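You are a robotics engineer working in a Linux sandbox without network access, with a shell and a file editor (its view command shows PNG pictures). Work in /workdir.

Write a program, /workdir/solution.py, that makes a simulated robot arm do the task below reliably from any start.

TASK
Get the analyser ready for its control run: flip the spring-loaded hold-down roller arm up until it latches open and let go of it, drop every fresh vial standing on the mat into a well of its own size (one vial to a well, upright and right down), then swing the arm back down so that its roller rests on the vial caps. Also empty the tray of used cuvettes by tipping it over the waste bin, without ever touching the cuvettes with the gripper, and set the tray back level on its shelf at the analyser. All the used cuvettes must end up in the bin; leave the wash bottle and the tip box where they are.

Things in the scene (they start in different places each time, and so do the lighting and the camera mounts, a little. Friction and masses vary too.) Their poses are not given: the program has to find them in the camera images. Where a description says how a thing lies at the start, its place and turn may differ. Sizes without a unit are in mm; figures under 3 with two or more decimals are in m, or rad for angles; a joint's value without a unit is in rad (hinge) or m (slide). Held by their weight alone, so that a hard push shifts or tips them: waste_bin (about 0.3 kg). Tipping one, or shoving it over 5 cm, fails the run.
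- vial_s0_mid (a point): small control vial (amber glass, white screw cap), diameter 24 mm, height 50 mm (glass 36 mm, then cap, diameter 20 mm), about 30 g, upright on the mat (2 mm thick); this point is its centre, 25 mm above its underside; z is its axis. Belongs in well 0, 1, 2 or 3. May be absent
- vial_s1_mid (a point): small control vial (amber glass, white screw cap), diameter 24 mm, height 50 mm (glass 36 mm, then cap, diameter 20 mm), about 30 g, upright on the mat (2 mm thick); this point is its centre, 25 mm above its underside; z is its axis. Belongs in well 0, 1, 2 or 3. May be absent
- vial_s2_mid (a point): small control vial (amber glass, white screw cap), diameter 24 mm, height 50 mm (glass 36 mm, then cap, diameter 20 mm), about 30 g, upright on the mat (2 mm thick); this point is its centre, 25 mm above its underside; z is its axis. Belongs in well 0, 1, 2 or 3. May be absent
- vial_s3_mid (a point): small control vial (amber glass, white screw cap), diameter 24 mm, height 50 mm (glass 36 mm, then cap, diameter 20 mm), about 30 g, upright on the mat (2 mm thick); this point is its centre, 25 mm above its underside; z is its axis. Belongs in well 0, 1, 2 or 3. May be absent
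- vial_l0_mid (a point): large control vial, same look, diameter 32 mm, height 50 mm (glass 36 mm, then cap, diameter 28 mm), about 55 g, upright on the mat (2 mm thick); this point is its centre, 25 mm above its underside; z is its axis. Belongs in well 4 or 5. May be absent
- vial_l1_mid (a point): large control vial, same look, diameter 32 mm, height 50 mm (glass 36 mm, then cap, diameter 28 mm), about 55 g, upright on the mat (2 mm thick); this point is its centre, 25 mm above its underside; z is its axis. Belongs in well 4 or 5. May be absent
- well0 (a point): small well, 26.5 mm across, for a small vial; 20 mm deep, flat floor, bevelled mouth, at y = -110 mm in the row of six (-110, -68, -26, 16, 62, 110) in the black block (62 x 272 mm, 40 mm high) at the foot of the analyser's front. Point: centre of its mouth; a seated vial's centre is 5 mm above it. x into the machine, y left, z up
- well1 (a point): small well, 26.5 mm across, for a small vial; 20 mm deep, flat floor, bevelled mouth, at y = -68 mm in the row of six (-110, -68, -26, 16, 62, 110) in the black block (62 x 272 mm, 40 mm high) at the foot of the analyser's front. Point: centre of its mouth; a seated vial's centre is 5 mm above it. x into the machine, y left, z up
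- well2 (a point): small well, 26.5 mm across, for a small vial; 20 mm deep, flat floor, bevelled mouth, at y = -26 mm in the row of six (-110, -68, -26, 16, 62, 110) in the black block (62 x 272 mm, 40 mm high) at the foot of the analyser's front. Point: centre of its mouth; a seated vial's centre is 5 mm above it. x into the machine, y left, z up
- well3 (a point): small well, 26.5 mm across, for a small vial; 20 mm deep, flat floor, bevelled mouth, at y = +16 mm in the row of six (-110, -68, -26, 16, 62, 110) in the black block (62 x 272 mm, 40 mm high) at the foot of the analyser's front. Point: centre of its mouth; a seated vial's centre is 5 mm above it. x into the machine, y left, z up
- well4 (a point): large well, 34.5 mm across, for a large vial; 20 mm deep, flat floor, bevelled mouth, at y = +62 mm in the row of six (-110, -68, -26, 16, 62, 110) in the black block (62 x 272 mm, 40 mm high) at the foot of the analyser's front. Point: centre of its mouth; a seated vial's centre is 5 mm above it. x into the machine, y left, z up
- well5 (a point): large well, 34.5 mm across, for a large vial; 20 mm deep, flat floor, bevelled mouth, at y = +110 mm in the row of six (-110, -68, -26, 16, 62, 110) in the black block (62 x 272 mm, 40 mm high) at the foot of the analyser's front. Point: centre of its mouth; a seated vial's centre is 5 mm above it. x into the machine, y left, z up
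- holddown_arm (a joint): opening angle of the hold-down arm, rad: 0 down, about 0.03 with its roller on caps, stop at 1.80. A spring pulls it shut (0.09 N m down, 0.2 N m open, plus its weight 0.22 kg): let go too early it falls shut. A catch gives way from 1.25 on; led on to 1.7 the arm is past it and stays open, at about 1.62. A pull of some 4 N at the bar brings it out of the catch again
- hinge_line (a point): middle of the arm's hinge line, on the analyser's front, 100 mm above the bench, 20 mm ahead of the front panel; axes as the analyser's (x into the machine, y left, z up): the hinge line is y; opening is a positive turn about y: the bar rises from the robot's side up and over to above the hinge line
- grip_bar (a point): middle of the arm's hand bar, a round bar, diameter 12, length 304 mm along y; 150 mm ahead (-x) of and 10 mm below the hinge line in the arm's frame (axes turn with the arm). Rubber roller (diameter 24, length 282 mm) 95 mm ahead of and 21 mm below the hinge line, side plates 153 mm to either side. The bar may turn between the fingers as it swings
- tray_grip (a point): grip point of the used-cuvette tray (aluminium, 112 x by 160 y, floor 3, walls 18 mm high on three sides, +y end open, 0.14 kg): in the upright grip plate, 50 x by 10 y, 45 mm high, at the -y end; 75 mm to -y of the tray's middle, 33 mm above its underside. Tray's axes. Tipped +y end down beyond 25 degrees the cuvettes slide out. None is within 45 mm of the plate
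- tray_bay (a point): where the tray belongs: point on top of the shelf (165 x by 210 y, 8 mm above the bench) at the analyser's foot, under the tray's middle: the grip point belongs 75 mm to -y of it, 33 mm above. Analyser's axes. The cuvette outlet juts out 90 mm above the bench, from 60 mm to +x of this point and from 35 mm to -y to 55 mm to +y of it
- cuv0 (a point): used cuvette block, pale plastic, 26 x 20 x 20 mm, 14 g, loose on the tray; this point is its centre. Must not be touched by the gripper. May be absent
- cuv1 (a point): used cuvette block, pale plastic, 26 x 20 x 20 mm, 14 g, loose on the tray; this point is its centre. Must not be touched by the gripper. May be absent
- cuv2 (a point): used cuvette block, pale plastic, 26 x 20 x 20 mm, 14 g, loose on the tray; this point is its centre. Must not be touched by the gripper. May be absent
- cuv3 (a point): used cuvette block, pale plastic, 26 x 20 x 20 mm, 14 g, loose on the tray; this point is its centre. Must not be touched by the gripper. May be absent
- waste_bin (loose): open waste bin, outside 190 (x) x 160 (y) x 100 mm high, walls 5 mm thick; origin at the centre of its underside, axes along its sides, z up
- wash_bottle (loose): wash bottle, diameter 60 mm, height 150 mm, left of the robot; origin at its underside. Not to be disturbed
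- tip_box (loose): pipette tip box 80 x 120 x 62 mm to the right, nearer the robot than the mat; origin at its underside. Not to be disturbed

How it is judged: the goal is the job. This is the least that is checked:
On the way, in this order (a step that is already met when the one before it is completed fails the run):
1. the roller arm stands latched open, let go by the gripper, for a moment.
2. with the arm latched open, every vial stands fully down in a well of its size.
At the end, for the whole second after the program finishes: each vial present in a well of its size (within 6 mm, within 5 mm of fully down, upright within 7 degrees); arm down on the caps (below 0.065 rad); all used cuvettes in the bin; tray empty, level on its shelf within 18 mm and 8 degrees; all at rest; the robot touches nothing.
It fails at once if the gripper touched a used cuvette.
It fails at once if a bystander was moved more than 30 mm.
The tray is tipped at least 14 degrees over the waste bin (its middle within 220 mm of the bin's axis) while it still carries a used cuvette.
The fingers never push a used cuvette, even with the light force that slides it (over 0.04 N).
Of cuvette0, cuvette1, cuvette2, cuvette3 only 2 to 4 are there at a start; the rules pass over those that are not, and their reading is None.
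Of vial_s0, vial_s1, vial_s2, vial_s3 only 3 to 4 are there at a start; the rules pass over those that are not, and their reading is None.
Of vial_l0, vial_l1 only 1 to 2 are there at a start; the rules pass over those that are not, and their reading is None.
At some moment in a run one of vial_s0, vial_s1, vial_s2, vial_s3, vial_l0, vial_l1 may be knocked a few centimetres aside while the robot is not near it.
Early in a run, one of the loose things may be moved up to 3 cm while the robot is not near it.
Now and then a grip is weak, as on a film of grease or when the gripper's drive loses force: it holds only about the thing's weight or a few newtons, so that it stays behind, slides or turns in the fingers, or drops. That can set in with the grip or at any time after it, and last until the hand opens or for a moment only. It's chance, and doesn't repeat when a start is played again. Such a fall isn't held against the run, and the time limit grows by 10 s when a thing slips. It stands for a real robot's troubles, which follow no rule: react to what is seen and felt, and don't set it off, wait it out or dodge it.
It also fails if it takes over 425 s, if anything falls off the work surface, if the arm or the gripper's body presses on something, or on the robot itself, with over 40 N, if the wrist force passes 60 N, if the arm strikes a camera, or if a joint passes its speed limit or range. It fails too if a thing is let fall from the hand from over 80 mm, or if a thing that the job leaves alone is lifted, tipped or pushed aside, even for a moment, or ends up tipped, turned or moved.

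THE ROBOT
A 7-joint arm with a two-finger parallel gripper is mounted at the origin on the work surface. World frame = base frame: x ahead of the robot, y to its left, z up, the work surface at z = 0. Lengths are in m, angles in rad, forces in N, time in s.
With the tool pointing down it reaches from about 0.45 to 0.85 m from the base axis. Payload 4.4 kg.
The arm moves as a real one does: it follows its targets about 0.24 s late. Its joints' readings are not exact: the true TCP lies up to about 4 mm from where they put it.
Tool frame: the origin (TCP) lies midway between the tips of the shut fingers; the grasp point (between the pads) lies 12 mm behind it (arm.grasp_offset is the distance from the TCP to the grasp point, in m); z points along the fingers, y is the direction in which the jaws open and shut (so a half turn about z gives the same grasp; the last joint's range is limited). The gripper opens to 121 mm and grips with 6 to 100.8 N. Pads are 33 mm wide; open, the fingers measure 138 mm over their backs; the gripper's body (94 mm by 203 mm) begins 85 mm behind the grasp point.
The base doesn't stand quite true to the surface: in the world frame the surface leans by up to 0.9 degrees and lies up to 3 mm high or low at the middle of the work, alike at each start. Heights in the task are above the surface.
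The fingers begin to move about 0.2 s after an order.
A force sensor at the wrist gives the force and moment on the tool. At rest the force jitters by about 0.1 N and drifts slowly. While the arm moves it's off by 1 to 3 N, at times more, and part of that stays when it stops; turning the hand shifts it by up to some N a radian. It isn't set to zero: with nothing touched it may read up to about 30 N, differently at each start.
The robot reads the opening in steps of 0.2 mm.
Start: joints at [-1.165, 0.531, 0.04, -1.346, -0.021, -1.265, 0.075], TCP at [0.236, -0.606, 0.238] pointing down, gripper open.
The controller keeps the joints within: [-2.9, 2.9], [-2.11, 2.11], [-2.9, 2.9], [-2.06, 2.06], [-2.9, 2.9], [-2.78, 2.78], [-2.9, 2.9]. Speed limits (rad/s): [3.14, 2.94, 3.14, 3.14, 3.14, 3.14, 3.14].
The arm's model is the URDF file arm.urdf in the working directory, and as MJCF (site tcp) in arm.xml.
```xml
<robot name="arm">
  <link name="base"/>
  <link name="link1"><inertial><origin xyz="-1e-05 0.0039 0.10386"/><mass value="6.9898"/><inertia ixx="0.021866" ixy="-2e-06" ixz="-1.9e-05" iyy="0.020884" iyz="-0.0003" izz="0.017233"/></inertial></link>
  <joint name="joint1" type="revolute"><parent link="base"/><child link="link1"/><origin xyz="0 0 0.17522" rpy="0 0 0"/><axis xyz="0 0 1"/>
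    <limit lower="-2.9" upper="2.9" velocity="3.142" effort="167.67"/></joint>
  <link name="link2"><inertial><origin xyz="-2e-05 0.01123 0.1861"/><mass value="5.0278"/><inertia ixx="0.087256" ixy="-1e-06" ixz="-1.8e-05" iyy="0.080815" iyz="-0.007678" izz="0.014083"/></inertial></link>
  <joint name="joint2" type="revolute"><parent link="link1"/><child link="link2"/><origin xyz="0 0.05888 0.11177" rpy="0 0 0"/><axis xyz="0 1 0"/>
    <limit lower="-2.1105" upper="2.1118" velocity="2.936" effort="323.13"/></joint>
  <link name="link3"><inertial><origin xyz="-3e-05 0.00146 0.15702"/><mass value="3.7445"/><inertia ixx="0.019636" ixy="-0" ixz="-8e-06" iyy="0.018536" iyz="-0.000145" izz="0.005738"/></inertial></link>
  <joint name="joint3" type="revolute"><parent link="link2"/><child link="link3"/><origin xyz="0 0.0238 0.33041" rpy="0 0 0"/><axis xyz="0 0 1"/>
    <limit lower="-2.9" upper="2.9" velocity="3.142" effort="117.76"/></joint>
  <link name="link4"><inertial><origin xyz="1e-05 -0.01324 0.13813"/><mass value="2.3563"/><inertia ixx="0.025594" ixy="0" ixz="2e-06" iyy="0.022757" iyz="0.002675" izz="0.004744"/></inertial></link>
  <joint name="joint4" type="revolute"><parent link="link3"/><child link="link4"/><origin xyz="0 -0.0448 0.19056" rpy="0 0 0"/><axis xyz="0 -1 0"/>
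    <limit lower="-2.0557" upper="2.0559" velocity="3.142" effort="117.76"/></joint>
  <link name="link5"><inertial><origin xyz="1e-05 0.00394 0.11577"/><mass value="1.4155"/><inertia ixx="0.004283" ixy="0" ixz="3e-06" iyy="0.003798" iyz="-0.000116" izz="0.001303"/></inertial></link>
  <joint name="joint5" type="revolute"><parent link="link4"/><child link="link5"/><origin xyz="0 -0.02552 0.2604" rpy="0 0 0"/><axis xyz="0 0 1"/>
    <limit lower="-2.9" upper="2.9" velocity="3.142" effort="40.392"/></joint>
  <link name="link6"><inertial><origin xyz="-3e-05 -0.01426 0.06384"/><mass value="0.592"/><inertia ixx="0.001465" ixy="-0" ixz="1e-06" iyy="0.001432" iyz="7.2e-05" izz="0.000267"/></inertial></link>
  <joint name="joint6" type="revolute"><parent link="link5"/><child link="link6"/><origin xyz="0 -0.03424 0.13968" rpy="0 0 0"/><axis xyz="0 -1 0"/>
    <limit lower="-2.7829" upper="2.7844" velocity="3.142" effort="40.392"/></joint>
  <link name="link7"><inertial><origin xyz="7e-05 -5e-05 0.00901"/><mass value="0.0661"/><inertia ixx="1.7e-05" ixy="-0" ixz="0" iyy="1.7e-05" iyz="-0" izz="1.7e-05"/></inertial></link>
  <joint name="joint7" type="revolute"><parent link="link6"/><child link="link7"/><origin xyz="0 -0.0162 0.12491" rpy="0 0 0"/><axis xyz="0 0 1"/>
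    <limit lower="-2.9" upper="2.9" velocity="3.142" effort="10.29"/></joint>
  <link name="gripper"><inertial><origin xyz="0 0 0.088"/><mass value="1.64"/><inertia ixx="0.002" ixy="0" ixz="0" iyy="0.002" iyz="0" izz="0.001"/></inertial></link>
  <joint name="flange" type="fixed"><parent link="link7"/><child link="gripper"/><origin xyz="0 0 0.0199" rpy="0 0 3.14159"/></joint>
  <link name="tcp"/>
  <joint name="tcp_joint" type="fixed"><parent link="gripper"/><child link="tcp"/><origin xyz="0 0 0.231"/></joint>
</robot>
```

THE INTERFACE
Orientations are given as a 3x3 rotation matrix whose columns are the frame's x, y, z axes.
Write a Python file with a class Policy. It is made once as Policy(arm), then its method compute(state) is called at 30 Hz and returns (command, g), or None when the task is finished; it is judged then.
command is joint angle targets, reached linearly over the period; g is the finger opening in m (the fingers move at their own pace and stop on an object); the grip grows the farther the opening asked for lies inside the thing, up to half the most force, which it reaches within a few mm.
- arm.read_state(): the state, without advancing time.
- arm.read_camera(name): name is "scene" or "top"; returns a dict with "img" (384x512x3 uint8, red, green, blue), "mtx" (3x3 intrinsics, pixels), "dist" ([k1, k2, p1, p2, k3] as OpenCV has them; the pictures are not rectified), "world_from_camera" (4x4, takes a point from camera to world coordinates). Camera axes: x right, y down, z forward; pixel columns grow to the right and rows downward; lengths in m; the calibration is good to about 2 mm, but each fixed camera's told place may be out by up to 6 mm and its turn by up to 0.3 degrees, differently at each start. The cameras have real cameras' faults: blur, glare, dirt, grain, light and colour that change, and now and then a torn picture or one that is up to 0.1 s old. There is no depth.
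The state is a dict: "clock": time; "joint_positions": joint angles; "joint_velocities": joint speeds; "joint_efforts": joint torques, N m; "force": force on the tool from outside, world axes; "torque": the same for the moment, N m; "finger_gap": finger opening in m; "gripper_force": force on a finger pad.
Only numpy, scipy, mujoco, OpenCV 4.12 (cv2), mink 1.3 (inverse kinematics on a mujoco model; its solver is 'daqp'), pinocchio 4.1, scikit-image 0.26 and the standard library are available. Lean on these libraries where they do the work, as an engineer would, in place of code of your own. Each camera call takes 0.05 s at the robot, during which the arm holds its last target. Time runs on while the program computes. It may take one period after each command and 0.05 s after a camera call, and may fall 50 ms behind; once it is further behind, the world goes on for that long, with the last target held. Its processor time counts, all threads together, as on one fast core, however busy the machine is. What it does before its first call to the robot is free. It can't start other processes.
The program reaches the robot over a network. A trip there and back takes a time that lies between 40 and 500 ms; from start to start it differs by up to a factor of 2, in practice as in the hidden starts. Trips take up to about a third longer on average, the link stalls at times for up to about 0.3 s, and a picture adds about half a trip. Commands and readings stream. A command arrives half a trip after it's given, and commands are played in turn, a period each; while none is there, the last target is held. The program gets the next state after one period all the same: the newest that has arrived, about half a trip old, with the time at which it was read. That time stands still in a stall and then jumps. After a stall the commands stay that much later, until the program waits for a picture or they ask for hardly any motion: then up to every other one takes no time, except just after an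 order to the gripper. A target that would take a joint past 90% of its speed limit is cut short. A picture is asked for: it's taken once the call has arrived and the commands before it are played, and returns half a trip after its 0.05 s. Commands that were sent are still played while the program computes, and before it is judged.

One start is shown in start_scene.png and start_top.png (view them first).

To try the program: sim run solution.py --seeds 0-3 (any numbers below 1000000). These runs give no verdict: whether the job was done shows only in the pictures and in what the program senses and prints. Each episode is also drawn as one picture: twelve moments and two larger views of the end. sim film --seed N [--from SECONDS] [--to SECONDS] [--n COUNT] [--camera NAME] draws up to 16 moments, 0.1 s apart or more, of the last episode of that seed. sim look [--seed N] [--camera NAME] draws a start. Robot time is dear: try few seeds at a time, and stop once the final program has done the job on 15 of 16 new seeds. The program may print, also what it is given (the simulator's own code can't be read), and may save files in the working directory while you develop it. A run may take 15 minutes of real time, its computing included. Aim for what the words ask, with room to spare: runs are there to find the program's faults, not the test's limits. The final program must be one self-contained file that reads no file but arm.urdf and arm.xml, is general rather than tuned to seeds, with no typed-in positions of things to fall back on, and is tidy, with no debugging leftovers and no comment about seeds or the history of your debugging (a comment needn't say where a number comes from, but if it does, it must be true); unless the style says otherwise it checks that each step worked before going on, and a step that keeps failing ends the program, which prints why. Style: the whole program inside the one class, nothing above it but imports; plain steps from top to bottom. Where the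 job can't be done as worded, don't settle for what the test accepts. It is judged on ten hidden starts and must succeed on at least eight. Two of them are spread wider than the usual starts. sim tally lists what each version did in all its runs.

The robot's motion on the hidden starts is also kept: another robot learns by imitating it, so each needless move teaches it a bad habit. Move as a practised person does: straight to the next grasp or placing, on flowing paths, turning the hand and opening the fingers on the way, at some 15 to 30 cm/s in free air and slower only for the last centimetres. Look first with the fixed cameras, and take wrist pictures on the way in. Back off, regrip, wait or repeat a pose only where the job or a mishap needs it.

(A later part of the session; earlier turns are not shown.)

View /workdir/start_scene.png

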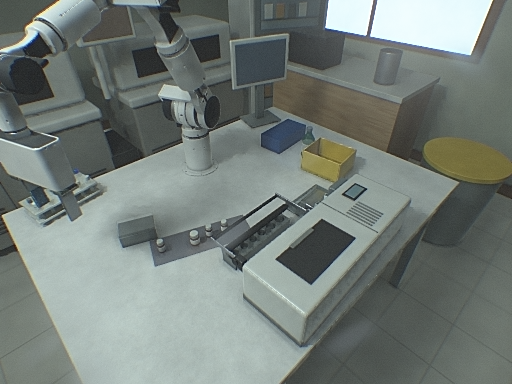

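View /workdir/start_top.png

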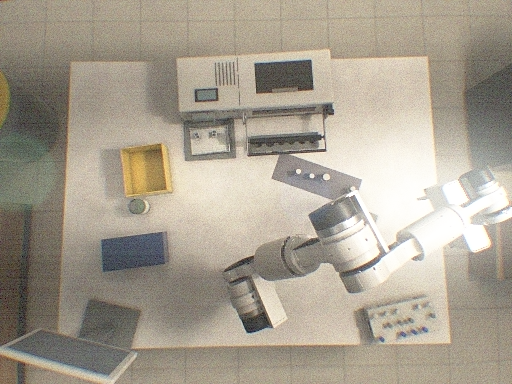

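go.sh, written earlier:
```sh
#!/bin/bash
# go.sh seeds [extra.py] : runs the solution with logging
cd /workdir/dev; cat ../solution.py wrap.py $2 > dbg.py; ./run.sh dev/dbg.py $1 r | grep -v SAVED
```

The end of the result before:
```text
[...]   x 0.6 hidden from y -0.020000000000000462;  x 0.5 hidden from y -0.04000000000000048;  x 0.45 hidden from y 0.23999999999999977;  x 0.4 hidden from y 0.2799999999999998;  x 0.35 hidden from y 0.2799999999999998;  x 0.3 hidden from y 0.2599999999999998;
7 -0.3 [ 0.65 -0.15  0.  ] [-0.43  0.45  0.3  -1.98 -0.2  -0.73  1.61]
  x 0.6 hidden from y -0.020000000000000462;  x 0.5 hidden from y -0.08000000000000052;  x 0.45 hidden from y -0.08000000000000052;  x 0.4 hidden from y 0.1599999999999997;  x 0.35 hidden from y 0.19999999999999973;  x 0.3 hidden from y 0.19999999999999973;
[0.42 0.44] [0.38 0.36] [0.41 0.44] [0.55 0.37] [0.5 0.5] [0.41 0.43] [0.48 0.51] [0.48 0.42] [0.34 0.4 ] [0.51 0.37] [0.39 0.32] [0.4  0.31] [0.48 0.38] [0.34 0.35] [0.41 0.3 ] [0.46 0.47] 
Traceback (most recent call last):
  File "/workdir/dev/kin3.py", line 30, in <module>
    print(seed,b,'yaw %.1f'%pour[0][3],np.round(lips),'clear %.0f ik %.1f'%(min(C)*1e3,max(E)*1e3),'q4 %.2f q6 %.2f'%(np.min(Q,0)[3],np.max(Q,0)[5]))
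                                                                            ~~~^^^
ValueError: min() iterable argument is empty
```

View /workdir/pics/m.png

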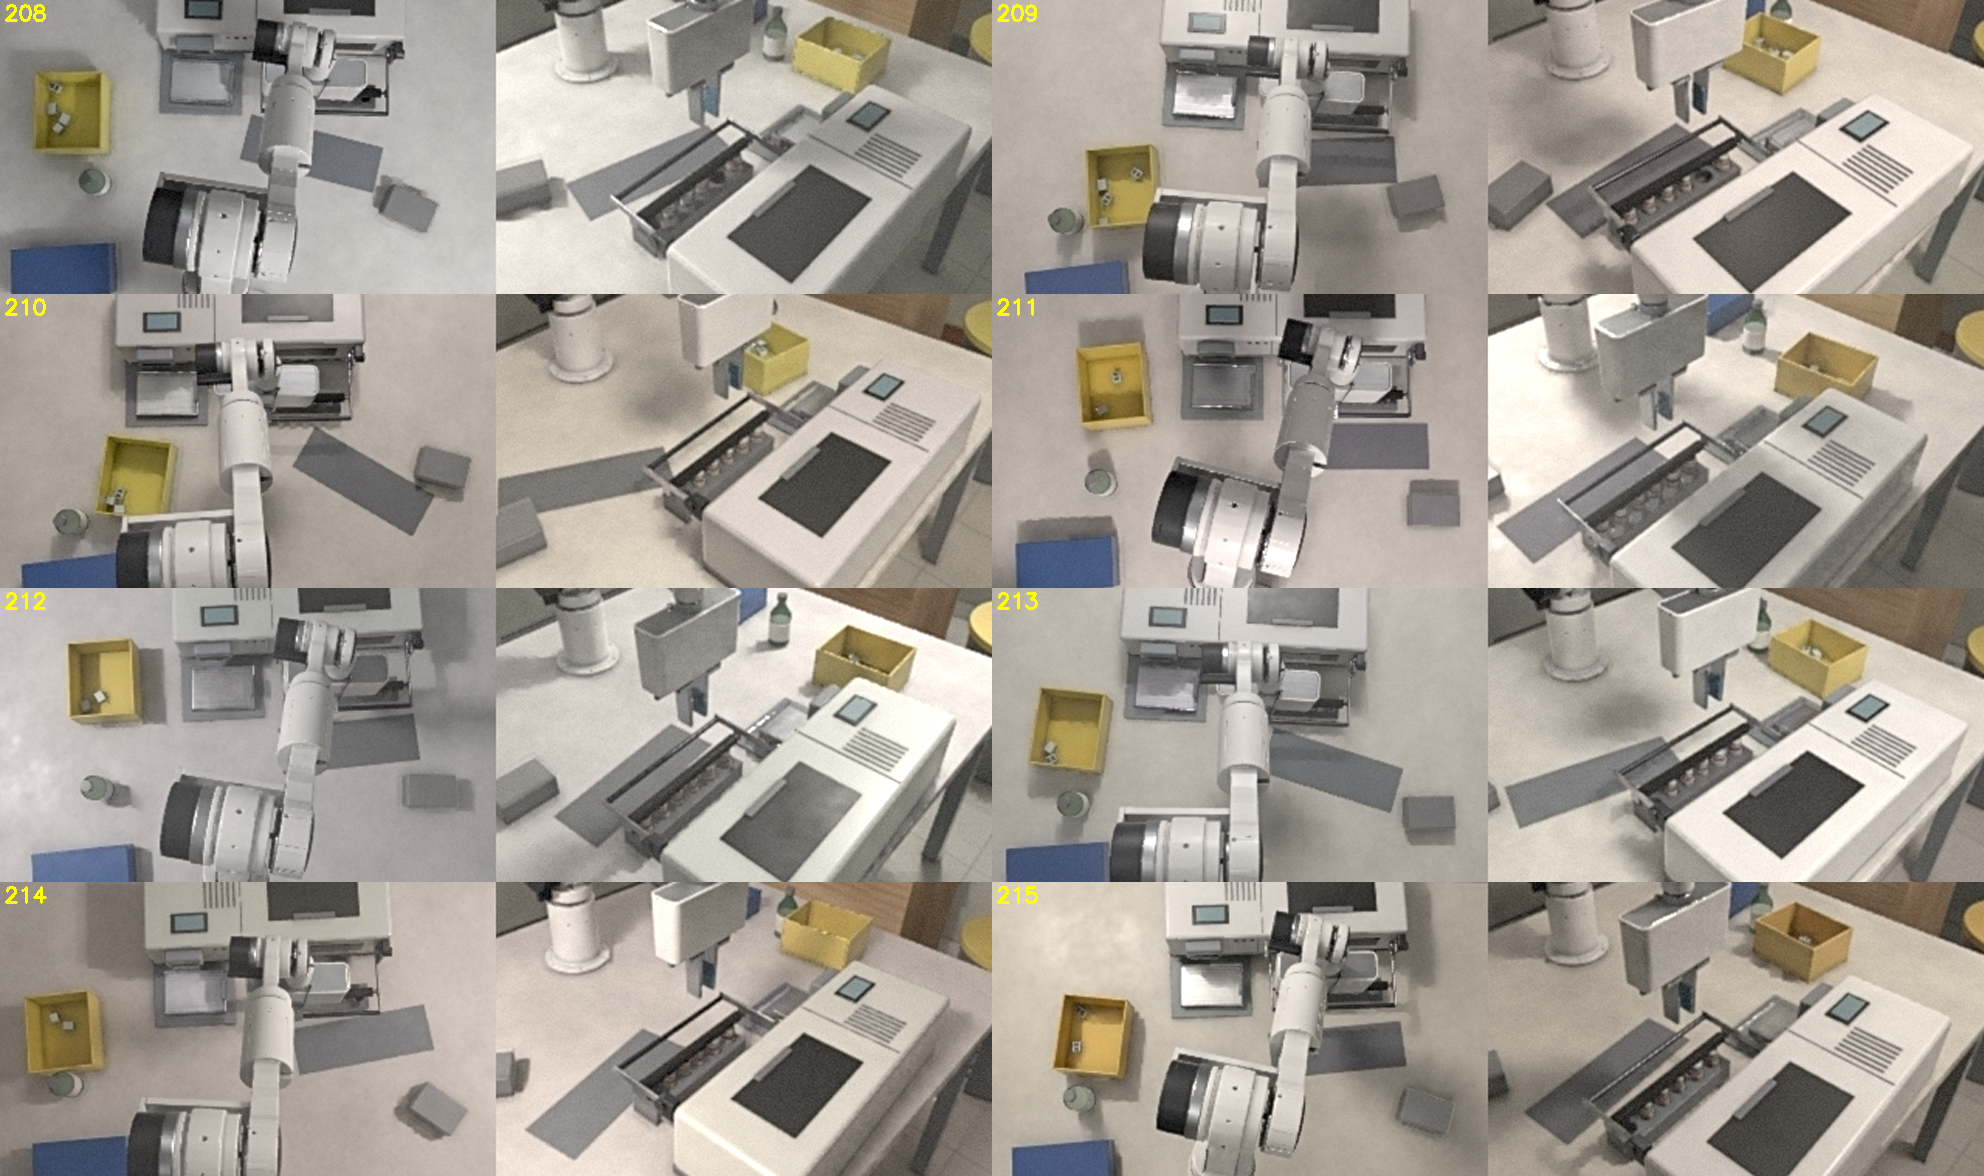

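```bash
cd /workdir/dev && cat > t.py <<'E'
from ed import Ed
with Ed() as e:
    e.rep('''        self.swivel = 0.0
        x, y, z,''','''        self.swivel = -0.3                          # takes the elbow out of the top camera's view of the bin
        x, y, z,''')
    e.rep('''        full = None
''','''        view, waste_bin = self.look_for(self.find_bin, "the waste bin", view)
        self.swivel, full = 0.0, None
''')
    e.rep('''            pour = [] if empty else self.pouring_poses(self.look_for(self.find_bin, "the waste bin", view)[1])
            yield from self.carry_tray(tray, pour)
''','''            yield from self.carry_tray(tray, [] if empty else self.pouring_poses(waste_bin))
''')
E
python t.py; sed -i 's/    b=b+shift/    b=b+shift; p.state=dict(p.state,gripper_force=20)/' kin3.py; python kin3.py; cat > t.py <<'E'
from off import *
P=policy()
class K(P):
    def grip(s,w,gap=None): yield from s.hold(.3); return True
    def hand_is_empty(s): return False
    def feel_bar(s,x): pass
    def arm_is_up(s,x): return False
    def roller_rise(s,x): return 0
for dx in (0,-.04,-.07,.06):
  o=[]
  for seed in range(0,16,3):
    p,V=start(K,seed); p.look_at_the_bench(); p.origin=p.origin+[dx,0,0]; p.swivel=.6
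    for q,_ in p.move((p.pose([-.095,-.11,.048],.04),.3)): pass
    E=[np.linalg.norm(p.hand_frame(q)[0]-p.hand[:3]) for q,_ in p.close_arm()]; o.append('x%.2f err %.1f end %.1f q3 %.2f'%(p.origin[0],max(E)*1e3,E[-1]*1e3,p.ordered.q[2]))
  print(o)
E
python t.py
```

```text
0 [-0.29  0.61  0.11] yaw 0.0 [160.  80.  58.] clear 18 ik 0.2 q4 -1.86 q6 -0.75
0 [-0.33  0.57  0.11] yaw 0.0 [160.  80.  58.] clear 18 ik 0.2 q4 -1.97 q6 -0.75
1 [-0.25  0.53  0.07] yaw 0.0 [160.  79.  58.] clear 18 ik 0.1 q4 -1.98 q6 -0.71
1 [-0.29  0.49  0.07] yaw 0.4 [160.  84.  58.] clear 17 ik 0.1 q4 -2.03 q6 -0.71
2 [-0.27  0.6   0.  ] yaw 0.0 [160.  78.  58.] clear 18 ik 0.2 q4 -1.88 q6 -0.73
2 [-0.31  0.56  0.  ] yaw 0.0 [160.  78.  58.] clear 19 ik 0.2 q4 -1.98 q6 -0.73
3 [-0.07  0.52  0.05] yaw 0.0 [160.  79.  58.] clear 18 ik 0.2 q4 -1.94 q6 -0.68
3 [-0.11  0.48  0.05] yaw 0.0 [160.  79.  58.] clear 18 ik 0.2 q4 -1.94 q6 -0.68
4 [-0.15  0.57  3.08] yaw 0.0 [160.  79.  58.] clear 18 ik 0.2 q4 -1.94 q6 -0.74
4 [-0.19  0.53  3.08] yaw 0.0 [160.  79.  58.] clear 18 ik 0.2 q4 -1.94 q6 -0.74
5 [-0.27  0.58  3.08] yaw 0.0 [160.  79.  58.] clear 18 ik 0.2 q4 -1.86 q6 -0.75
5 [-0.31  0.54  3.08] yaw 0.0 [160.  79.  58.] clear 18 ik 0.2 q4 -1.98 q6 -0.75
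6 [-0.18  0.61  0.  ] yaw 0.0 [160.  78.  58.] clear 18 ik 0.2 q4 -1.94 q6 -0.72
6 [-0.22  0.57  0.  ] yaw 0.0 [160.  78.  58.] clear 19 ik 0.2 q4 -1.94 q6 -0.72
7 [-0.2   0.57  0.05] yaw 0.0 [160.  79.  58.] clear 18 ik 0.2 q4 -1.88 q6 -0.74
7 [-0.24  0.53  0.05] yaw 0.0 [160.  79.  58.] clear 18 ik 0.2 q4 -1.88 q6 -0.74
8 [-0.28  0.5   3.11] yaw 0.1 [160.  80.  58.] clear 17 ik 0.1 q4 -1.98 q6 -0.71
8 [-0.32  0.46  3.11] yaw 0.5 [160.  87.  58.] clear 16 ik 0.1 q4 -2.02 q6 -0.71
9 [-0.14  0.56  2.96] yaw 0.0 [160.  81.  58.] clear 17 ik 0.2 q4 -1.80 q6 -0.73
9 [-0.18  0.52  2.96] yaw 0.0 [160.  81.  58.] clear 17 ik 0.1 q4 -1.82 q6 -0.73
10 [-0.3   0.49  0.12] yaw 0.2 [160.  79.  58.] clear 18 ik 0.1 q4 -1.98 q6 -0.75
10 [-0.34  0.45  0.12] the waste bin is out of reach
11 [-0.28  0.47  3.1 ] yaw 0.2 [160.  82.  58.] clear 17 ik 0.1 q4 -1.98 q6 -0.72
11 [-0.32  0.43  3.1 ] the waste bin is out of reach
12 [-0.2   0.52  0.  ] yaw 0.0 [160.  78.  58.] clear 18 ik 0.2 q4 -1.91 q6 -0.73
12 [-0.24  0.48  0.  ] yaw 0.0 [160.  78.  58.] clear 19 ik 0.2 q4 -1.91 q6 -0.73
13 [-0.29  0.55  0.  ] yaw 0.3 [160.  83.  58.] clear 17 ik 0.1 q4 -2.00 q6 -0.71
13 [-0.33  0.51  0.  ] the waste bin is out of reach
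14 [-0.24  0.58  3.14] yaw 0.0 [160.  78.  58.] clear 19 ik 0.1 q4 -2.01 q6 -0.69
14 [-0.28  0.54  3.14] the waste bin is out of reach
15 [-0.24  0.61  0.17] yaw 0.0 [160.  81.  58.] clear 17 ik 0.2 q4 -1.88 q6 -0.75
15 [-0.28  0.57  0.17] yaw 0.0 [160.  81.  58.] clear 17 ik 0.2 q4 -1.88 q6 -0.75
['x0.65 err 0.3 end 0.0 q3 0.30', 'x0.63 err 0.3 end 0.0 q3 0.30', 'x0.64 err 0.3 end 0.2 q3 0.27', 'x0.67 err 0.3 end 0.0 q3 0.30', 'x0.64 err 0.3 end 0.0 q3 0.30', 'x0.65 err 0.3 end 0.0 q3 0.30']
['x0.61 err 0.4 end 0.4 q3 0.22', 'x0.59 err 1.6 end 1.6 q3 -0.07', 'x0.60 err 1.8 end 1.8 q3 -0.12', 'x0.63 err 0.3 end 0.0 q3 0.30', 'x0.60 err 1.2 end 1.2 q3 0.03', 'x0.61 err 0.8 end 0.8 q3 0.11']
['x0.58 err 1.5 end 1.5 q3 -0.05', 'x0.56 err 2.8 end 2.8 q3 -0.35', 'x0.57 err 3.1 end 3.1 q3 -0.40', 'x0.60 err 0.7 end 0.7 q3 0.15', 'x0.57 err 2.4 end 2.4 q3 -0.25', 'x0.58 err 2.0 end 2.0 q3 -0.16']
['x0.71 err 0.3 end 0.0 q3 0.30', 'x0.69 err 0.3 end 0.0 q3 0.30', 'x0.70 err 0.3 end 0.0 q3 0.30', 'x0.73 err 0.3 end 0.0 q3 0.30', 'x0.70 err 0.3 end 0.0 q3 0.30', 'x0.71 err 0.3 end 0.0 q3 0.30']
```

```bash
cd /workdir/dev && cat > t.py <<'E'
from ed import Ed
with Ed() as e:
    e.fn('pouring_poses','''
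    def pouring_poses(self, waste_bin):
        """The tray dipping its open end into the bin as it tips, turned and swivelled as the arm's reach asks."""
        middle, bin_axes = waste_bin[:2], self.turned(waste_bin[2])[:2, :2]
        back, choices = np.linspace(0, 0.16, 81)[:, None], []
        for yaw in np.arange(0, 0.65, 0.1):
            across, ahead = self.turned(yaw)[:2, :2].T
            lip = middle + 0.018 * ahead
            poses = [self.tray_hold(lip, 0.16, yaw, lip=True)]
            for tilt in (0.4, 0.8):
                # Its lower edges keep 12 mm inside the bin's walls, or 12 mm above its rim.
                edges = np.array([lip + side * across - back * np.cos(tilt) * ahead for side in (-0.056, 0.056)])
                outside = (abs((edges - middle) @ bin_axes) > [0.078, 0.063]).any(axis=(0, 2))
                height = max(0.112 - back[outside].min() * np.sin(tilt), 0.058)
                poses.append(self.tray_hold(lip, height, yaw, tilt, lip=True))
            wrists = [pose[:3] + Rotation.from_euler("ZXY", pose[3:6]).apply([0, 0, 0.376]) for pose in poses]
            reach = np.linalg.norm(self.origin + wrists @ self.axes.T - [0, 0, 0.287], axis=1)
            if reach.min() > 0.42 and reach.max() < 0.87:
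                swivel = np.interp(reach.min(), [0.42, 0.455, 0.474, 0.51], [1.0, 0.55, 0.37, 0])
                choices.append([np.r_[pose[:7], swivel] for pose in poses])
        if not choices:
            raise self.GiveUp("the waste bin is out of reach")
        return min(choices, key=lambda poses: poses[0][3] + poses[0][7])
''')
E
python t.py; sed -i "s/for shift in (\[0,0,0\],\[-.04,-.04,0\])/for shift in ([0,0,0],[-.04,-.04,0],[-.07,-.06,.3])/; s/'yaw %.1f'%pour\[0\]\[3\]/'yaw %.1f sw %.2f'%(pour[0][3],pour[0][7])/; s/'q4 %.2f/'v %.1f'%(abs(np.diff(Q,axis=0)).max()*30),'q4 %.2f/" kin3.py; python kin3.py
```

```text
0 [-0.29  0.61  0.11] yaw 0.0 sw 0.00 [160.  80.  58.] clear 18 ik 0.2 v 1.8 q4 -1.86 q6 -0.75
0 [-0.33  0.57  0.11] yaw 0.0 sw 0.00 [160.  80.  58.] clear 18 ik 0.2 v 1.8 q4 -1.97 q6 -0.75
0 [-0.36  0.55  0.41] yaw 0.0 sw 0.22 [160.  86.  58.] clear 17 ik 0.1 v 1.6 q4 -2.01 q6 -0.75
1 [-0.25  0.53  0.07] yaw 0.0 sw 0.00 [160.  79.  58.] clear 18 ik 0.1 v 1.6 q4 -1.98 q6 -0.71
1 [-0.29  0.49  0.07] yaw 0.3 sw 0.08 [160.  82.  58.] clear 18 ik 0.1 v 2.2 q4 -2.02 q6 -0.71
1 [-0.32  0.47  0.37] yaw 0.3 sw 0.38 [160.  79.  58.] clear 18 ik 1.7 v 2.2 q4 -2.03 q6 -0.71
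2 [-0.27  0.6   0.  ] yaw 0.0 sw 0.00 [160.  78.  58.] clear 18 ik 0.2 v 1.8 q4 -1.88 q6 -0.73
2 [-0.31  0.56  0.  ] yaw 0.0 sw 0.00 [160.  78.  58.] clear 19 ik 0.2 v 1.7 q4 -1.98 q6 -0.73
2 [-0.34  0.54  0.3 ] yaw 0.0 sw 0.26 [160.  83.  58.] clear 17 ik 0.1 v 1.6 q4 -2.01 q6 -0.73
3 [-0.07  0.52  0.05] yaw 0.0 sw 0.00 [160.  79.  58.] clear 18 ik 0.2 v 1.6 q4 -1.94 q6 -0.68
3 [-0.11  0.48  0.05] yaw 0.0 sw 0.00 [160.  79.  58.] clear 18 ik 0.2 v 1.5 q4 -1.94 q6 -0.68
3 [-0.14  0.46  0.35] yaw 0.0 sw 0.00 [160.  84.  58.] clear 7 ik 0.1 v 1.6 q4 -1.94 q6 -0.68
4 [-0.15  0.57  3.08] yaw 0.0 sw 0.00 [160.  79.  58.] clear 18 ik 0.2 v 2.0 q4 -1.94 q6 -0.74
4 [-0.19  0.53  3.08] yaw 0.0 sw 0.00 [160.  79.  58.] clear 18 ik 0.2 v 1.8 q4 -1.94 q6 -0.74
4 [-0.22  0.51  3.38] yaw 0.0 sw 0.00 [160.  82.  58.] clear 17 ik 0.2 v 1.7 q4 -1.94 q6 -0.74
5 [-0.27  0.58  3.08] yaw 0.0 sw 0.00 [160.  79.  58.] clear 18 ik 0.2 v 1.8 q4 -1.86 q6 -0.75
5 [-0.31  0.54  3.08] yaw 0.0 sw 0.00 [160.  79.  58.] clear 18 ik 0.2 v 1.7 q4 -1.98 q6 -0.75
5 [-0.34  0.52  3.38] yaw 0.2 sw 0.07 [160.  79.  58.] clear 18 ik 0.1 v 1.7 q4 -1.99 q6 -0.75
6 [-0.18  0.61  0.  ] yaw 0.0 sw 0.00 [160.  78.  58.] clear 18 ik 0.2 v 2.0 q4 -1.94 q6 -0.72
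6 [-0.22  0.57  0.  ] yaw 0.0 sw 0.00 [160.  78.  58.] clear 19 ik 0.2 v 1.9 q4 -1.94 q6 -0.72
6 [-0.25  0.55  0.3 ] yaw 0.0 sw 0.00 [160.  83.  58.] clear 17 ik 0.2 v 1.8 q4 -1.94 q6 -0.72
7 [-0.2   0.57  0.05] yaw 0.0 sw 0.00 [160.  79.  58.] clear 18 ik 0.2 v 1.8 q4 -1.88 q6 -0.74
7 [-0.24  0.53  0.05] yaw 0.0 sw 0.00 [160.  79.  58.] clear 18 ik 0.2 v 1.7 q4 -1.88 q6 -0.74
7 [-0.27  0.51  0.35] yaw 0.0 sw 0.00 [160.  84.  58.] clear 16 ik 0.2 v 1.6 q4 -1.93 q6 -0.74
8 [-0.28  0.5   3.11] yaw 0.0 sw 0.06 [160.  79.  58.] clear 18 ik 0.2 v 1.6 q4 -1.99 q6 -0.71
8 [-0.32  0.46  3.11] yaw 0.5 sw 0.00 [160.  87.  58.] clear 16 ik 0.1 v 2.2 q4 -2.02 q6 -0.71
8 [-0.35  0.44  3.41] yaw 0.5 sw 0.30 [160.  82.  58.] clear 17 ik 2.0 v 2.2 q4 -2.03 q6 -0.71
9 [-0.14  0.56  2.96] yaw 0.0 sw 0.00 [160.  81.  58.] clear 17 ik 0.2 v 1.5 q4 -1.80 q6 -0.73
9 [-0.18  0.52  2.96] yaw 0.0 sw 0.00 [160.  81.  58.] clear 17 ik 0.1 v 1.6 q4 -1.82 q6 -0.73
9 [-0.21  0.5   3.26] yaw 0.0 sw 0.00 [160.  80.  58.] clear 18 ik 0.1 v 1.7 q4 -1.91 q6 -0.73
10 [-0.3   0.49  0.12] yaw 0.1 sw 0.06 [160.  78.  58.] clear 18 ik 0.1 v 1.7 q4 -1.99 q6 -0.75
10 [-0.34  0.45  0.12] yaw 0.4 sw 0.19 [160.  83.  58.] clear 17 ik 0.4 v 2.2 q4 -2.03 q6 -0.75
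10 [-0.37  0.43  0.42] yaw 0.4 sw 0.49 [160.  78.  58.] clear 19 ik 4.2 v 2.2 q4 -2.03 q6 -0.75
11 [-0.28  0.47  3.1 ] yaw 0.1 sw 0.07 [160.  80.  58.] clear 17 ik 0.1 v 1.7 q4 -1.99 q6 -0.72
11 [-0.32  0.43  3.1 ] yaw 0.4 sw 0.19 [160.  86.  58.] clear 16 ik 0.6 v 2.2 q4 -2.03 q6 -0.72
11 [-0.35  0.41  3.4 ] yaw 0.4 sw 0.48 [160.  80.  58.] clear 18 ik 3.5 v 2.2 q4 -2.03 q6 -0.72
12 [-0.2   0.52  0.  ] yaw 0.0 sw 0.00 [160.  78.  58.] clear 18 ik 0.2 v 1.7 q4 -1.91 q6 -0.73
12 [-0.24  0.48  0.  ] yaw 0.0 sw 0.00 [160.  78.  58.] clear 19 ik 0.2 v 1.6 q4 -1.91 q6 -0.73
12 [-0.27  0.46  0.3 ] yaw 0.0 sw 0.01 [160.  83.  58.] clear 17 ik 0.1 v 1.6 q4 -1.98 q6 -0.73
13 [-0.29  0.55  0.  ] yaw 0.2 sw 0.09 [160.  82.  58.] clear 17 ik 0.1 v 1.9 q4 -2.00 q6 -0.71
13 [-0.33  0.51  0.  ] yaw 0.4 sw 0.32 [160.  85.  58.] clear 16 ik 2.4 v 2.2 q4 -2.03 q6 -0.71
13 [-0.36  0.49  0.3 ] yaw 0.4 sw 0.62 [160.  79.  58.] clear 18 ik 4.3 v 2.2 q4 -2.03 q6 -0.71
14 [-0.24  0.58  3.14] yaw 0.0 sw 0.05 [160.  78.  58.] clear 19 ik 0.1 v 1.7 q4 -2.00 q6 -0.69
14 [-0.28  0.54  3.14] yaw 0.3 sw 0.16 [160.  83.  58.] clear 17 ik 0.3 v 2.2 q4 -2.03 q6 -0.69
14 [-0.31  0.52  3.44] yaw 0.3 sw 0.45 [160.  78.  58.] clear 19 ik 3.4 v 2.2 q4 -2.03 q6 -0.69
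15 [-0.24  0.61  0.17] yaw 0.0 sw 0.00 [160.  81.  58.] clear 17 ik 0.2 v 1.9 q4 -1.88 q6 -0.75
15 [-0.28  0.57  0.17] yaw 0.0 sw 0.00 [160.  81.  58.] clear 17 ik 0.2 v 1.8 q4 -1.88 q6 -0.75
15 [-0.31  0.55  0.47] yaw 0.0 sw 0.00 [160.  86.  58.] clear 16 ik 0.2 v 1.7 q4 -1.93 q6 -0.75
```

```bash
cd /workdir && sed -i 's/(0.035, 0.055), (0.035, 0.135)/(0.027, 0.055), (0.027, 0.135)/' solution.py && awk 'length>120' solution.py; md5sum solution.py; sim run solution.py --seeds 300-303 | grep -v drawn; sim tally | tail -1; sim film --help | head -20
```

```text
02f92491508bce80d995724cdd129b2e  solution.py
seed 300: ran (58.35 s, 0.78 s of it while the program computed)
  peaks (forces smoothed over 0.04 s; joint_speed as a share of its limit): {'wrist_N': 14.85, 'joint_speed': 0.57}
  printed:
    Done.
seed 301: ran (63.58 s, 0.77 s of it while the program computed)
  peaks (forces smoothed over 0.04 s; joint_speed as a share of its limit): {'wrist_N': 16.27, 'joint_speed': 0.51}
  printed:
    Done.
seed 302: ran (65.75 s, 0.68 s of it while the program computed)
  peaks (forces smoothed over 0.04 s; joint_speed as a share of its limit): {'wrist_N': 18.12, 'joint_speed': 0.56}
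  printed:
    Done.
seed 303: ran (60.44 s, 0.51 s of it while the program computed)
  peaks (forces smoothed over 0.04 s; joint_speed as a share of its limit): {'wrist_N': 38.59, 'joint_speed': 0.62}
  printed:
    Done.
4 run
version 19, solution.py as it stands: 4 runs, on seeds 300-303; peak wrist force 39 N, highest fall 56 mm, largest shift of a thing to be left alone 0 mm
usage: sim film [-h] [--seed SEED] [--from START] [--to STOP] [--n N]
                [--camera CAMERA]

options:
  -h, --help       show this help message and exit
  --seed SEED
  --from START
  --to STOP
  --n N
  --camera CAMERA
```

```bash
cd /workdir && sim film --seed 303 --from 50 --to 57.5 --n 16 --camera scene; cd dev; ./go.sh 303 | grep -v drawn
```

```text
picture: /workdir/pics/part_0_303.png
seed 303: stopped at 52.55 s: the force at the wrist passed 60 N (52.55 s, 0.4 s of it while the program computed)
  peaks (forces smoothed over 0.04 s; joint_speed as a share of its limit): {'wrist_N': 60.89, 'joint_speed': 0.48}
  printed:
    0.8 list sw 0.60 s(-200,-40)0.92 s(-201,18)0.93 L(-197,69)0.93 L(-178,-199)0.95 s(-172,-143)0.92
    5.5   corr [0.01 0.   0.  ] [0.4  4.06 4.06] acc 0.4
    5.5   corr [-0.01 -0.67 -0.33] [0.79 2.14 2.08] sight
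    7.5 release peak 23 F [  2.3  -0.5 -14.6] gap 11.7 f 29.3
    9.1 up True
    9.1 list sw 0.60 s(-200,-40)0.94 s(-201,17)0.89 L(-197,69)0.93 L(-178,-199)0.93 s(-172,-143)0.94
    12.4   corr [-0.01 -0.67 -0.33] [1.05 0.58 1.84] acc 0.6
    15.1 release peak 2 F [-0.2 -0.2 -1.4] gap 31.4 f 18.5
    15.9 list sw 0.60 s(-201,18)0.91 s(-200,-40)0.93 L(-178,-199)0.95 s(-172,-143)0.91
    20.9 release peak 8 F [ 1.1 -0.3  0.5] gap 23.4 f 17.2
    21.7 list sw 0.60 s(-200,-40)0.94 L(-178,-199)0.91 s(-171,-143)0.79
    26.4 release peak 7 F [ 0.2  0.7 -0.8] gap 23.4 f 17.3
    27.3 list sw 0.60 L(-178,-199)0.91 s(-171,-143)0.77
    32.1 release peak 7 F [ 0.6  0.6 -0.8] gap 23.4 f 17.7
    33.0 list sw 0.60 L(-178,-199)0.94
    The vial stuck on the rim of the well.
    41.0 release peak 34 F [ 0.6  2.3 -0.7] gap 31.6 f 22.9
    45.6 list sw 0.60 L(-172,-199)0.98
    49.3   corr [-0.02  0.53 -0.38] [2.36 0.58 2.81] acc 0.6
1 run
```

```bash
cd /workdir/dev && python pl.py r303 34 41.5 4; python pl.py r303 48.5 53 4; python cv.py r303
```

View /workdir/pics/m.png

```text
34.02 move [-177.6 -198.4   63.8   43. ] p [-111.3  -97.7   84.2] gap 32.6 gf 0.0 F [0. 0. 0.] T [0.0, 0.0, 0.0]
34.12 move [-177.9 -198.9   45.9   43. ] p [-125.8 -119.4   84.7] gap 35.0 gf 0.0 F [-1.5 -2.5  0.9] T [-0.0, 0.03, 0.0]
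34.28 move [-177.9 -198.9   33.9   43. ] p [-147.9 -154.1   83.6] gap 38.5 gf 0.0 F [-1.4 -2.1 -1.4] T [-0.07, 0.06, -0.0]
34.42 move [-177.9 -198.9   27.1   43. ] p [-163.9 -179.5   79.7] gap 41.3 gf 0.0 F [-1.7 -2.5  0.3] T [-0.16, 0.09, 0.0]
34.55 move [-177.9 -198.9   26.    43. ] p [-173.  -193.3   68.2] gap 42.8 gf 0.0 F [-1.9 -3.2 -0.6] T [-0.12, 0.09, -0.01]
34.68 hold [-177.9 -198.9   26.    31. ] p [-176.6 -197.8   52.7] gap 43.0 gf 0.0 F [-0.3 -2.2 -0.6] T [-0.07, 0.06, 0.02]
34.82 hold [-177.9 -198.9   26.    31. ] p [-177.8 -198.5   39.2] gap 43.0 gf 0.0 F [-1.3 -1.9 -1.3] T [-0.04, 0.04, 0.01]
34.94 hold [-177.9 -198.9   26.    31. ] p [-178.  -198.5   31.4] gap 43.0 gf 0.0 F [-0.9 -1.6 -1.9] T [-0.04, 0.03, 0.0]
35.04 hold [-177.9 -198.9   26.    31. ] p [-177.8 -198.5   28.5] gap 43.0 gf 0.0 F [-1.3 -1.7 -1.5] T [-0.05, 0.02, 0.0]
35.20 hold [-177.9 -198.9   26.    31. ] p [-177.5 -198.7   27.1] gap 40.3 gf 0.0 F [-0.6 -2.1 -1.4] T [-0.04, 0.03, 0.0]
35.35 move [-177.9 -198.9   26.3   31. ] p [-177.6 -198.9   26.7] gap 31.6 gf 13.2 F [-0.8 -1.5  3.6] T [0.07, 0.02, 0.0]
35.47 move [-177.9 -198.9   33.8   31. ] p [-177.6 -198.9   26.7] gap 31.4 gf 19.0 F [-0.7 -1.   4.8] T [0.15, 0.05, 0.02]
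35.58 move [-177.9 -198.9   52.7   31. ] p [-177.6 -198.9   26.6] gap 31.4 gf 19.1 F [-1.  -0.9  5. ] T [0.16, 0.06, 0.01]
35.73 move [-177.9 -198.8   74.    31. ] p [-177.6 -198.9   26.7] gap 31.4 gf 19.1 F [-1.1 -1.1  4.9] T [0.19, 0.07, -0.0]
35.87 move [-176.  -193.1   91.8   31. ] p [-177.8 -199.    27.1] gap 31.4 gf 19.1 F [ 0.1 -2.2 -2. ] T [-0.07, -0.02, -0.0]
35.96 move [-168.1 -168.6   97.8   31. ] p [-179.3 -198.6   30.9] gap 31.4 gf 19.1 F [-1.6 -1.7 -2.8] T [-0.01, 0.07, -0.01]
36.12 move [-157.1 -134.6   98.    31. ] p [-178.7 -199.    48.8] gap 31.4 gf 19.1 F [-1.1 -2.3 -2.6] T [-0.07, 0.01, 0.01]
36.27 move [-146.  -100.4   98.    31. ] p [-177.  -197.9   72.2] gap 31.4 gf 19.1 F [-1.5 -3.  -1. ] T [-0.11, 0.06, 0.01]
36.40 move [-134.9  -66.1   98.    31. ] p [-174.  -190.2   86.8] gap 31.4 gf 19.1 F [-1.4 -4.  -1.8] T [-0.16, 0.11, -0.0]
36.53 move [-123.9  -31.9   98.    31. ] p [-166.  -169.5   95.2] gap 31.4 gf 19.1 F [-1.  -2.8 -0.7] T [-0.13, 0.07, 0.02]
36.67 move [-112.8    2.4   98.    31. ] p [-156.1 -137.2   98.1] gap 31.4 gf 19.1 F [-0.6 -1.8 -1.3] T [-0.06, 0.05, 0.01]
36.81 move [-101.9   36.    97.8   31. ] p [-145.3 -104.1   98.9] gap 31.4 gf 19.1 F [ 0.4 -3.9 -2. ] T [-0.04, 0.03, 0.02]
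36.92 move [-94.7  58.1  94.   31. ] p [-135.7  -74.5   99.1] gap 31.4 gf 19.1 F [-0.6 -2.1 -2.3] T [-0.05, 0.03, 0.01]
37.07 move [-93.5  62.   84.6  31. ] p [-124.4  -38.2   99.3] gap 31.4 gf 19.1 F [-2.  -1.2 -1.6] T [-0.03, 0.04, 0.01]
37.22 move [-93.5  62.   74.2  31. ] p [-111.9   -0.2   99.5] gap 31.4 gf 19.1 F [-2.  -1.5 -2.3] T [-0.02, 0.02, 0.01]
37.35 move [-93.5  62.   66.   31. ] p [-102.    30.8   98.6] gap 31.4 gf 19.0 F [-0.9  0.4 -1.6] T [0.08, -0.02, 0.0]
37.48 move [-93.5  62.   59.8  31. ] p [-96.7  51.1  93.7] gap 31.4 gf 19.1 F [-2.2 -0.7 -1.3] T [0.11, 0.0, 0.02]
37.59 move [-93.5  62.   53.8  31. ] p [-94.3  57.7  86.7] gap 31.4 gf 19.1 F [-0.9 -1.2 -1.3] T [0.04, -0.01, 0.0]
37.73 move [-93.5  62.   49.2  31. ] p [-93.5  60.1  76.9] gap 31.4 gf 19.1 F [-0.2 -1.5 -2.1] T [-0.04, 0.03, -0.0]
37.88 move [-93.5  62.   48.   31. ] p [-93.7  61.   67.5] gap 31.4 gf 19.1 F [-0.9 -1.7 -1.4] T [-0.04, 0.02, 0.01]
38.01 hold [-93.5  62.   48.   31. ] p [-93.9  61.8  61.5] gap 31.4 gf 20.7 F [-6.4  1.7 22.7] T [0.92, 1.29, 0.02]
38.12 hold [-93.5  62.   48.   31. ] p [-94.2  62.4  57.7] gap 31.6 gf 25.8 F [-9.6  4.3 31.6] T [1.35, 2.1, -0.04]
38.27 hold [-93.5  62.   48.   31. ] p [-94.8  62.3  52.7] gap 31.6 gf 21.7 F [-10.    1.5  20.7] T [0.99, 2.15, 0.02]
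38.38 move [-93.5  62.   48.1  31. ] p [-95.9  62.5  50.6] gap 31.6 gf 23.1 F [-9.9  1.6 17.9] T [0.8, 2.16, -0.02]
38.53 move [-93.5  62.   52.7  31. ] p [-96.4  62.6  48.6] gap 31.6 gf 22.9 F [-7.4 -0.1 -2.9] T [0.37, 1.81, 0.01]
38.65 move [-93.5  62.   69.4  31. ] p [-96.7  62.6  47.7] gap 31.6 gf 22.9 F [-7.3 -0.2  0.1] T [0.43, 1.64, 0.0]
38.80 move [-94.5  58.9  88.7  31. ] p [-96.7  62.6  47.6] gap 31.6 gf 22.9 F [-7.3 -0.1  0.1] T [0.39, 1.69, 0.0]
38.94 move [-101.1   38.5   97.4   31. ] p [-96.7  62.6  47.7] gap 31.6 gf 22.8 F [-6.7  0.4 -2.2] T [0.5, 1.53, 0.03]
39.08 move [-111.8    5.3   98.    31. ] p [-96.6  62.2  52.8] gap 31.6 gf 22.9 F [-3.4  0.9 -3.9] T [0.69, 0.43, 0.01]
39.22 move [-122.9  -29.    98.    31. ] p [-93.3  60.9  68.4] gap 31.6 gf 22.9 F [-0.5 -2.1 -2.2] T [0.01, -0.03, -0.0]
39.34 move [-134.   -63.2   98.    31. ] p [-94.1  57.2  83.9] gap 31.6 gf 22.9 F [ 0.1 -0.8 -0.6] T [0.12, -0.05, -0.0]
39.48 move [-145.1  -97.5   98.    31. ] p [-99.2  37.9  94.2] gap 31.6 gf 22.9 F [-0.9 -0.6 -1.4] T [0.07, -0.02, -0.0]
39.61 move [-156.2 -131.7   98.    31. ] p [-108.2   10.8   97.1] gap 31.6 gf 22.9 F [-0.3 -0.9 -0.6] T [-0.01, 0.01, 0.0]
39.75 move [-167.2 -165.8   97.9   31. ] p [-119.8  -23.6   98.2] gap 31.6 gf 22.9 F [ 0.5 -0.8 -1.3] T [-0.02, 0.01, -0.01]
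39.88 move [-175.6 -191.9   92.8   31. ] p [-129.9  -55.3   98.6] gap 31.6 gf 22.9 F [-1.3 -2.5 -2.9] T [-0.03, 0.04, 0.02]
40.02 move [-177.9 -198.8   75.8   31. ] p [-142.1  -91.9   98.7] gap 31.6 gf 22.9 F [-0.1 -1.5 -1.1] T [-0.05, 0.03, 0.0]
40.12 move [-177.9 -198.9   54.7   31. ] p [-150.3 -116.9   99. ] gap 31.6 gf 22.9 F [-0.3 -2.  -1.4] T [-0.06, 0.03, -0.0]
40.26 move [-177.9 -198.9   38.5   31. ] p [-161.3 -150.5   98.8] gap 31.6 gf 22.9 F [-1.  -3.2 -0.7] T [-0.08, 0.04, 0.0]
40.42 move [-177.9 -198.9   30.6   31. ] p [-171.8 -181.    93.3] gap 31.6 gf 22.9 F [-1.1 -4.  -2.1] T [-0.15, 0.08, 0.01]
40.51 move [-177.9 -198.9   24.6   31. ] p [-175.1 -190.8   84.9] gap 31.6 gf 22.9 F [-1.5 -3.2 -1.6] T [-0.13, 0.07, -0.0]
40.68 move [-177.9 -198.9   18.6   31. ] p [-176.7 -197.5   61.7] gap 31.6 gf 22.9 F [-0.8 -2.4 -1.4] T [-0.08, 0.02, 0.01]
40.81 move [-177.9 -198.9   13.7   31. ] p [-177.7 -197.9   45.9] gap 31.6 gf 22.9 F [-1.9 -2.8 -2.8] T [-0.04, 0.04, 0.01]
40.95 move [-177.9 -198.9   12.1   31. ] p [-177.7 -198.2   34.7] gap 31.6 gf 22.9 F [-1.1 -1.3 -2.6] T [-0.04, 0.05, 0.01]
41.08 hold [-177.9 -198.9   12.    31. ] p [-177.4 -198.4   27.9] gap 31.6 gf 22.9 F [-0.6 -1.3 -1.4] T [-0.04, 0.05, 0.01]
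41.20 hold [-177.9 -198.9   12.    43. ] p [-177.3 -198.7   22.1] gap 31.6 gf 22.8 F [-0.7  0.4 19.4] T [0.58, -0.11, -0.01]
41.33 hold [-177.9 -198.9   12.    43. ] p [-176.1 -199.2   19.3] gap 31.6 gf 23.2 F [ 0.7  2.  34.2] T [1.4, -0.19, 0.03]
41.48 move [-177.9 -198.9   12.1   43. ] p [-175.  -199.8   16.6] gap 31.6 gf 23.2 F [ 2.3  3.  31.7] T [0.83, -0.53, 0.04]
48.52 feel_vial [-171.8 -195.6   26.    47.7] p [-172.3 -193.    50.5] gap 49.0 gf 0.0 F [0. 0. 0.] T [0.0, 0.0, 0.0]
48.67 feel_vial [-171.8 -195.6   26.    42.5] p [-171.3 -194.4   36.9] gap 49.0 gf 0.0 F [0.6 0.6 0.5] T [0.05, -0.01, 0.01]
48.79 feel_vial [-171.8 -195.6   26.    37.3] p [-171.5 -194.7   30.4] gap 49.0 gf 0.0 F [0.2 0.8 0.2] T [0.04, -0.02, 0.01]
48.92 feel_vial [-171.8 -195.6   26.    32.1] p [-171.3 -195.    27.8] gap 49.0 gf 0.0 F [-0.2  0.9  0.7] T [0.06, -0.04, -0.0]
49.06 feel_vial [-171.8 -195.6   26.    31. ] p [-171.3 -195.2   26.9] gap 48.4 gf 0.0 F [-0.1  1.1  0.8] T [0.04, -0.03, -0.0]
49.19 feel_vial [-171.8 -195.6   26.    31. ] p [-171.4 -195.4   26.5] gap 43.7 gf 0.0 F [0.1 1.2 0.8] T [0.03, -0.01, 0.01]
49.33 hold [-171.8 -194.4   26.    31. ] p [-171.6 -194.3   26.2] gap 38.7 gf 0.1 F [0.1 0.9 0.8] T [-0.0, -0.0, 0.01]
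49.46 hold [-171.8 -194.4   26.    31. ] p [-171.7 -194.4   26.1] gap 33.4 gf 0.1 F [-0.2  0.8  0.8] T [0.0, -0.01, 0.01]
49.59 move [-171.8 -194.4   27.    31. ] p [-171.7 -194.4   26. ] gap 31.4 gf 18.8 F [-0.1  0.7  1.8] T [-0.02, -0.02, 0.01]
49.73 move [-171.8 -194.4   37.7   31. ] p [-171.7 -194.4   26. ] gap 31.4 gf 19.5 F [-0.   0.7  2.1] T [-0.03, -0.04, 0.02]
49.75 move [-171.8 -194.4   58.    31. ] p [-171.7 -194.4   26. ] gap 31.4 gf 19.5 F [-0.   0.7  2. ] T [-0.01, -0.04, 0.01]
49.98 move [-171.7 -194.    79.1   31. ] p [-171.7 -194.4   26. ] gap 31.4 gf 19.5 F [0.4 1.2 2.9] T [0.11, -0.12, 0.01]
50.12 move [-168.7 -184.3   94.4   31. ] p [-171.9 -194.5   26.3] gap 31.4 gf 19.5 F [0.1 0.9 0.2] T [0.05, -0.01, 0.01]
50.24 move [-160.  -155.6   97.9   31. ] p [-172.3 -194.4   27.3] gap 31.4 gf 19.5 F [0.2 0.9 0.1] T [0.03, -0.03, -0.0]
50.38 move [-149.5 -121.2   98.    31. ] p [-173.6 -194.3   33. ] gap 31.4 gf 19.5 F [-0.8  0.9 -1.5] T [0.04, -0.0, 0.02]
50.52 move [-139.   -86.8   98.    31. ] p [-172.5 -194.5   50.3] gap 31.4 gf 19.5 F [-0.2  0.7 -0. ] T [0.04, -0.04, -0.0]
50.63 move [-128.5  -52.3   98.    31. ] p [-171.4 -194.2   66.3] gap 31.4 gf 19.5 F [-0.3  0.9  0.2] T [0.01, -0.02, 0.01]
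50.79 move [-118.   -17.9   98.    31. ] p [-168.7 -187.    86.3] gap 31.4 gf 19.5 F [-1.7  0.4  0.3] T [-0.07, 0.1, 0.01]
50.88 move [-107.5   16.6   98.    31. ] p [-163.9 -174.8   93.3] gap 31.4 gf 19.5 F [ 0.2 -0.1  2. ] T [-0.08, 0.01, -0.0]
51.06 move [-98.   47.6  97.   31. ] p [-152.7 -136.9   98.1] gap 31.4 gf 19.5 F [ 0.2  0.4 -1. ] T [0.04, -0.0, 0.01]
51.17 move [-93.9  61.1  90.5  31. ] p [-143.8 -108.1   99. ] gap 31.4 gf 19.5 F [ 0.2 -0.6  0.4] T [0.04, -0.01, -0.01]
51.33 move [-93.7  62.   80.1  31. ] p [-132.   -69.9   99.4] gap 31.4 gf 19.5 F [1.4 0.7 0.5] T [0.04, -0.02, -0.0]
51.46 move [-93.7  62.   70.4  31. ] p [-121.8  -35.6   99.5] gap 31.4 gf 19.5 F [ 0.1 -0.1 -1.2] T [0.05, -0.02, 0.02]
51.57 move [-93.7  62.   63.3  31. ] p [-113.3   -8.    99.7] gap 31.4 gf 19.5 F [-0.1  0.7  1.1] T [0.03, -0.03, 0.01]
51.69 move [-93.7  62.   57.2  31. ] p [-104.1   22.3   99.4] gap 31.4 gf 19.5 F [0.6 2.8 1.9] T [0.13, -0.05, 0.02]
51.85 move [-93.7  62.   51.5  31. ] p [-97.   49.2  94.6] gap 31.4 gf 19.5 F [0.9 2.4 0.7] T [0.19, -0.04, 0.01]
51.94 move [-93.7  62.   48.4  31. ] p [-94.9  55.8  88.9] gap 31.4 gf 19.5 F [ 0.3  1.2 -0.2] T [0.12, -0.02, 0.01]
52.08 move [-93.7  62.   48.   31. ] p [-93.7  59.1  79.1] gap 31.4 gf 19.5 F [-0.1  1.8 -0.8] T [0.07, -0.04, 0.0]
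52.26 hold [-93.7  62.   48.   31. ] p [-93.9  60.6  67.3] gap 31.4 gf 19.5 F [-0.2  1.1 -0.4] T [0.04, -0.02, 0.02]
52.39 hold [-93.7  62.   48.   31. ] p [-94.   61.8  61.3] gap 31.4 gf 23.6 F [-5.6  5.6 33.4] T [0.94, 1.25, 0.01]
```

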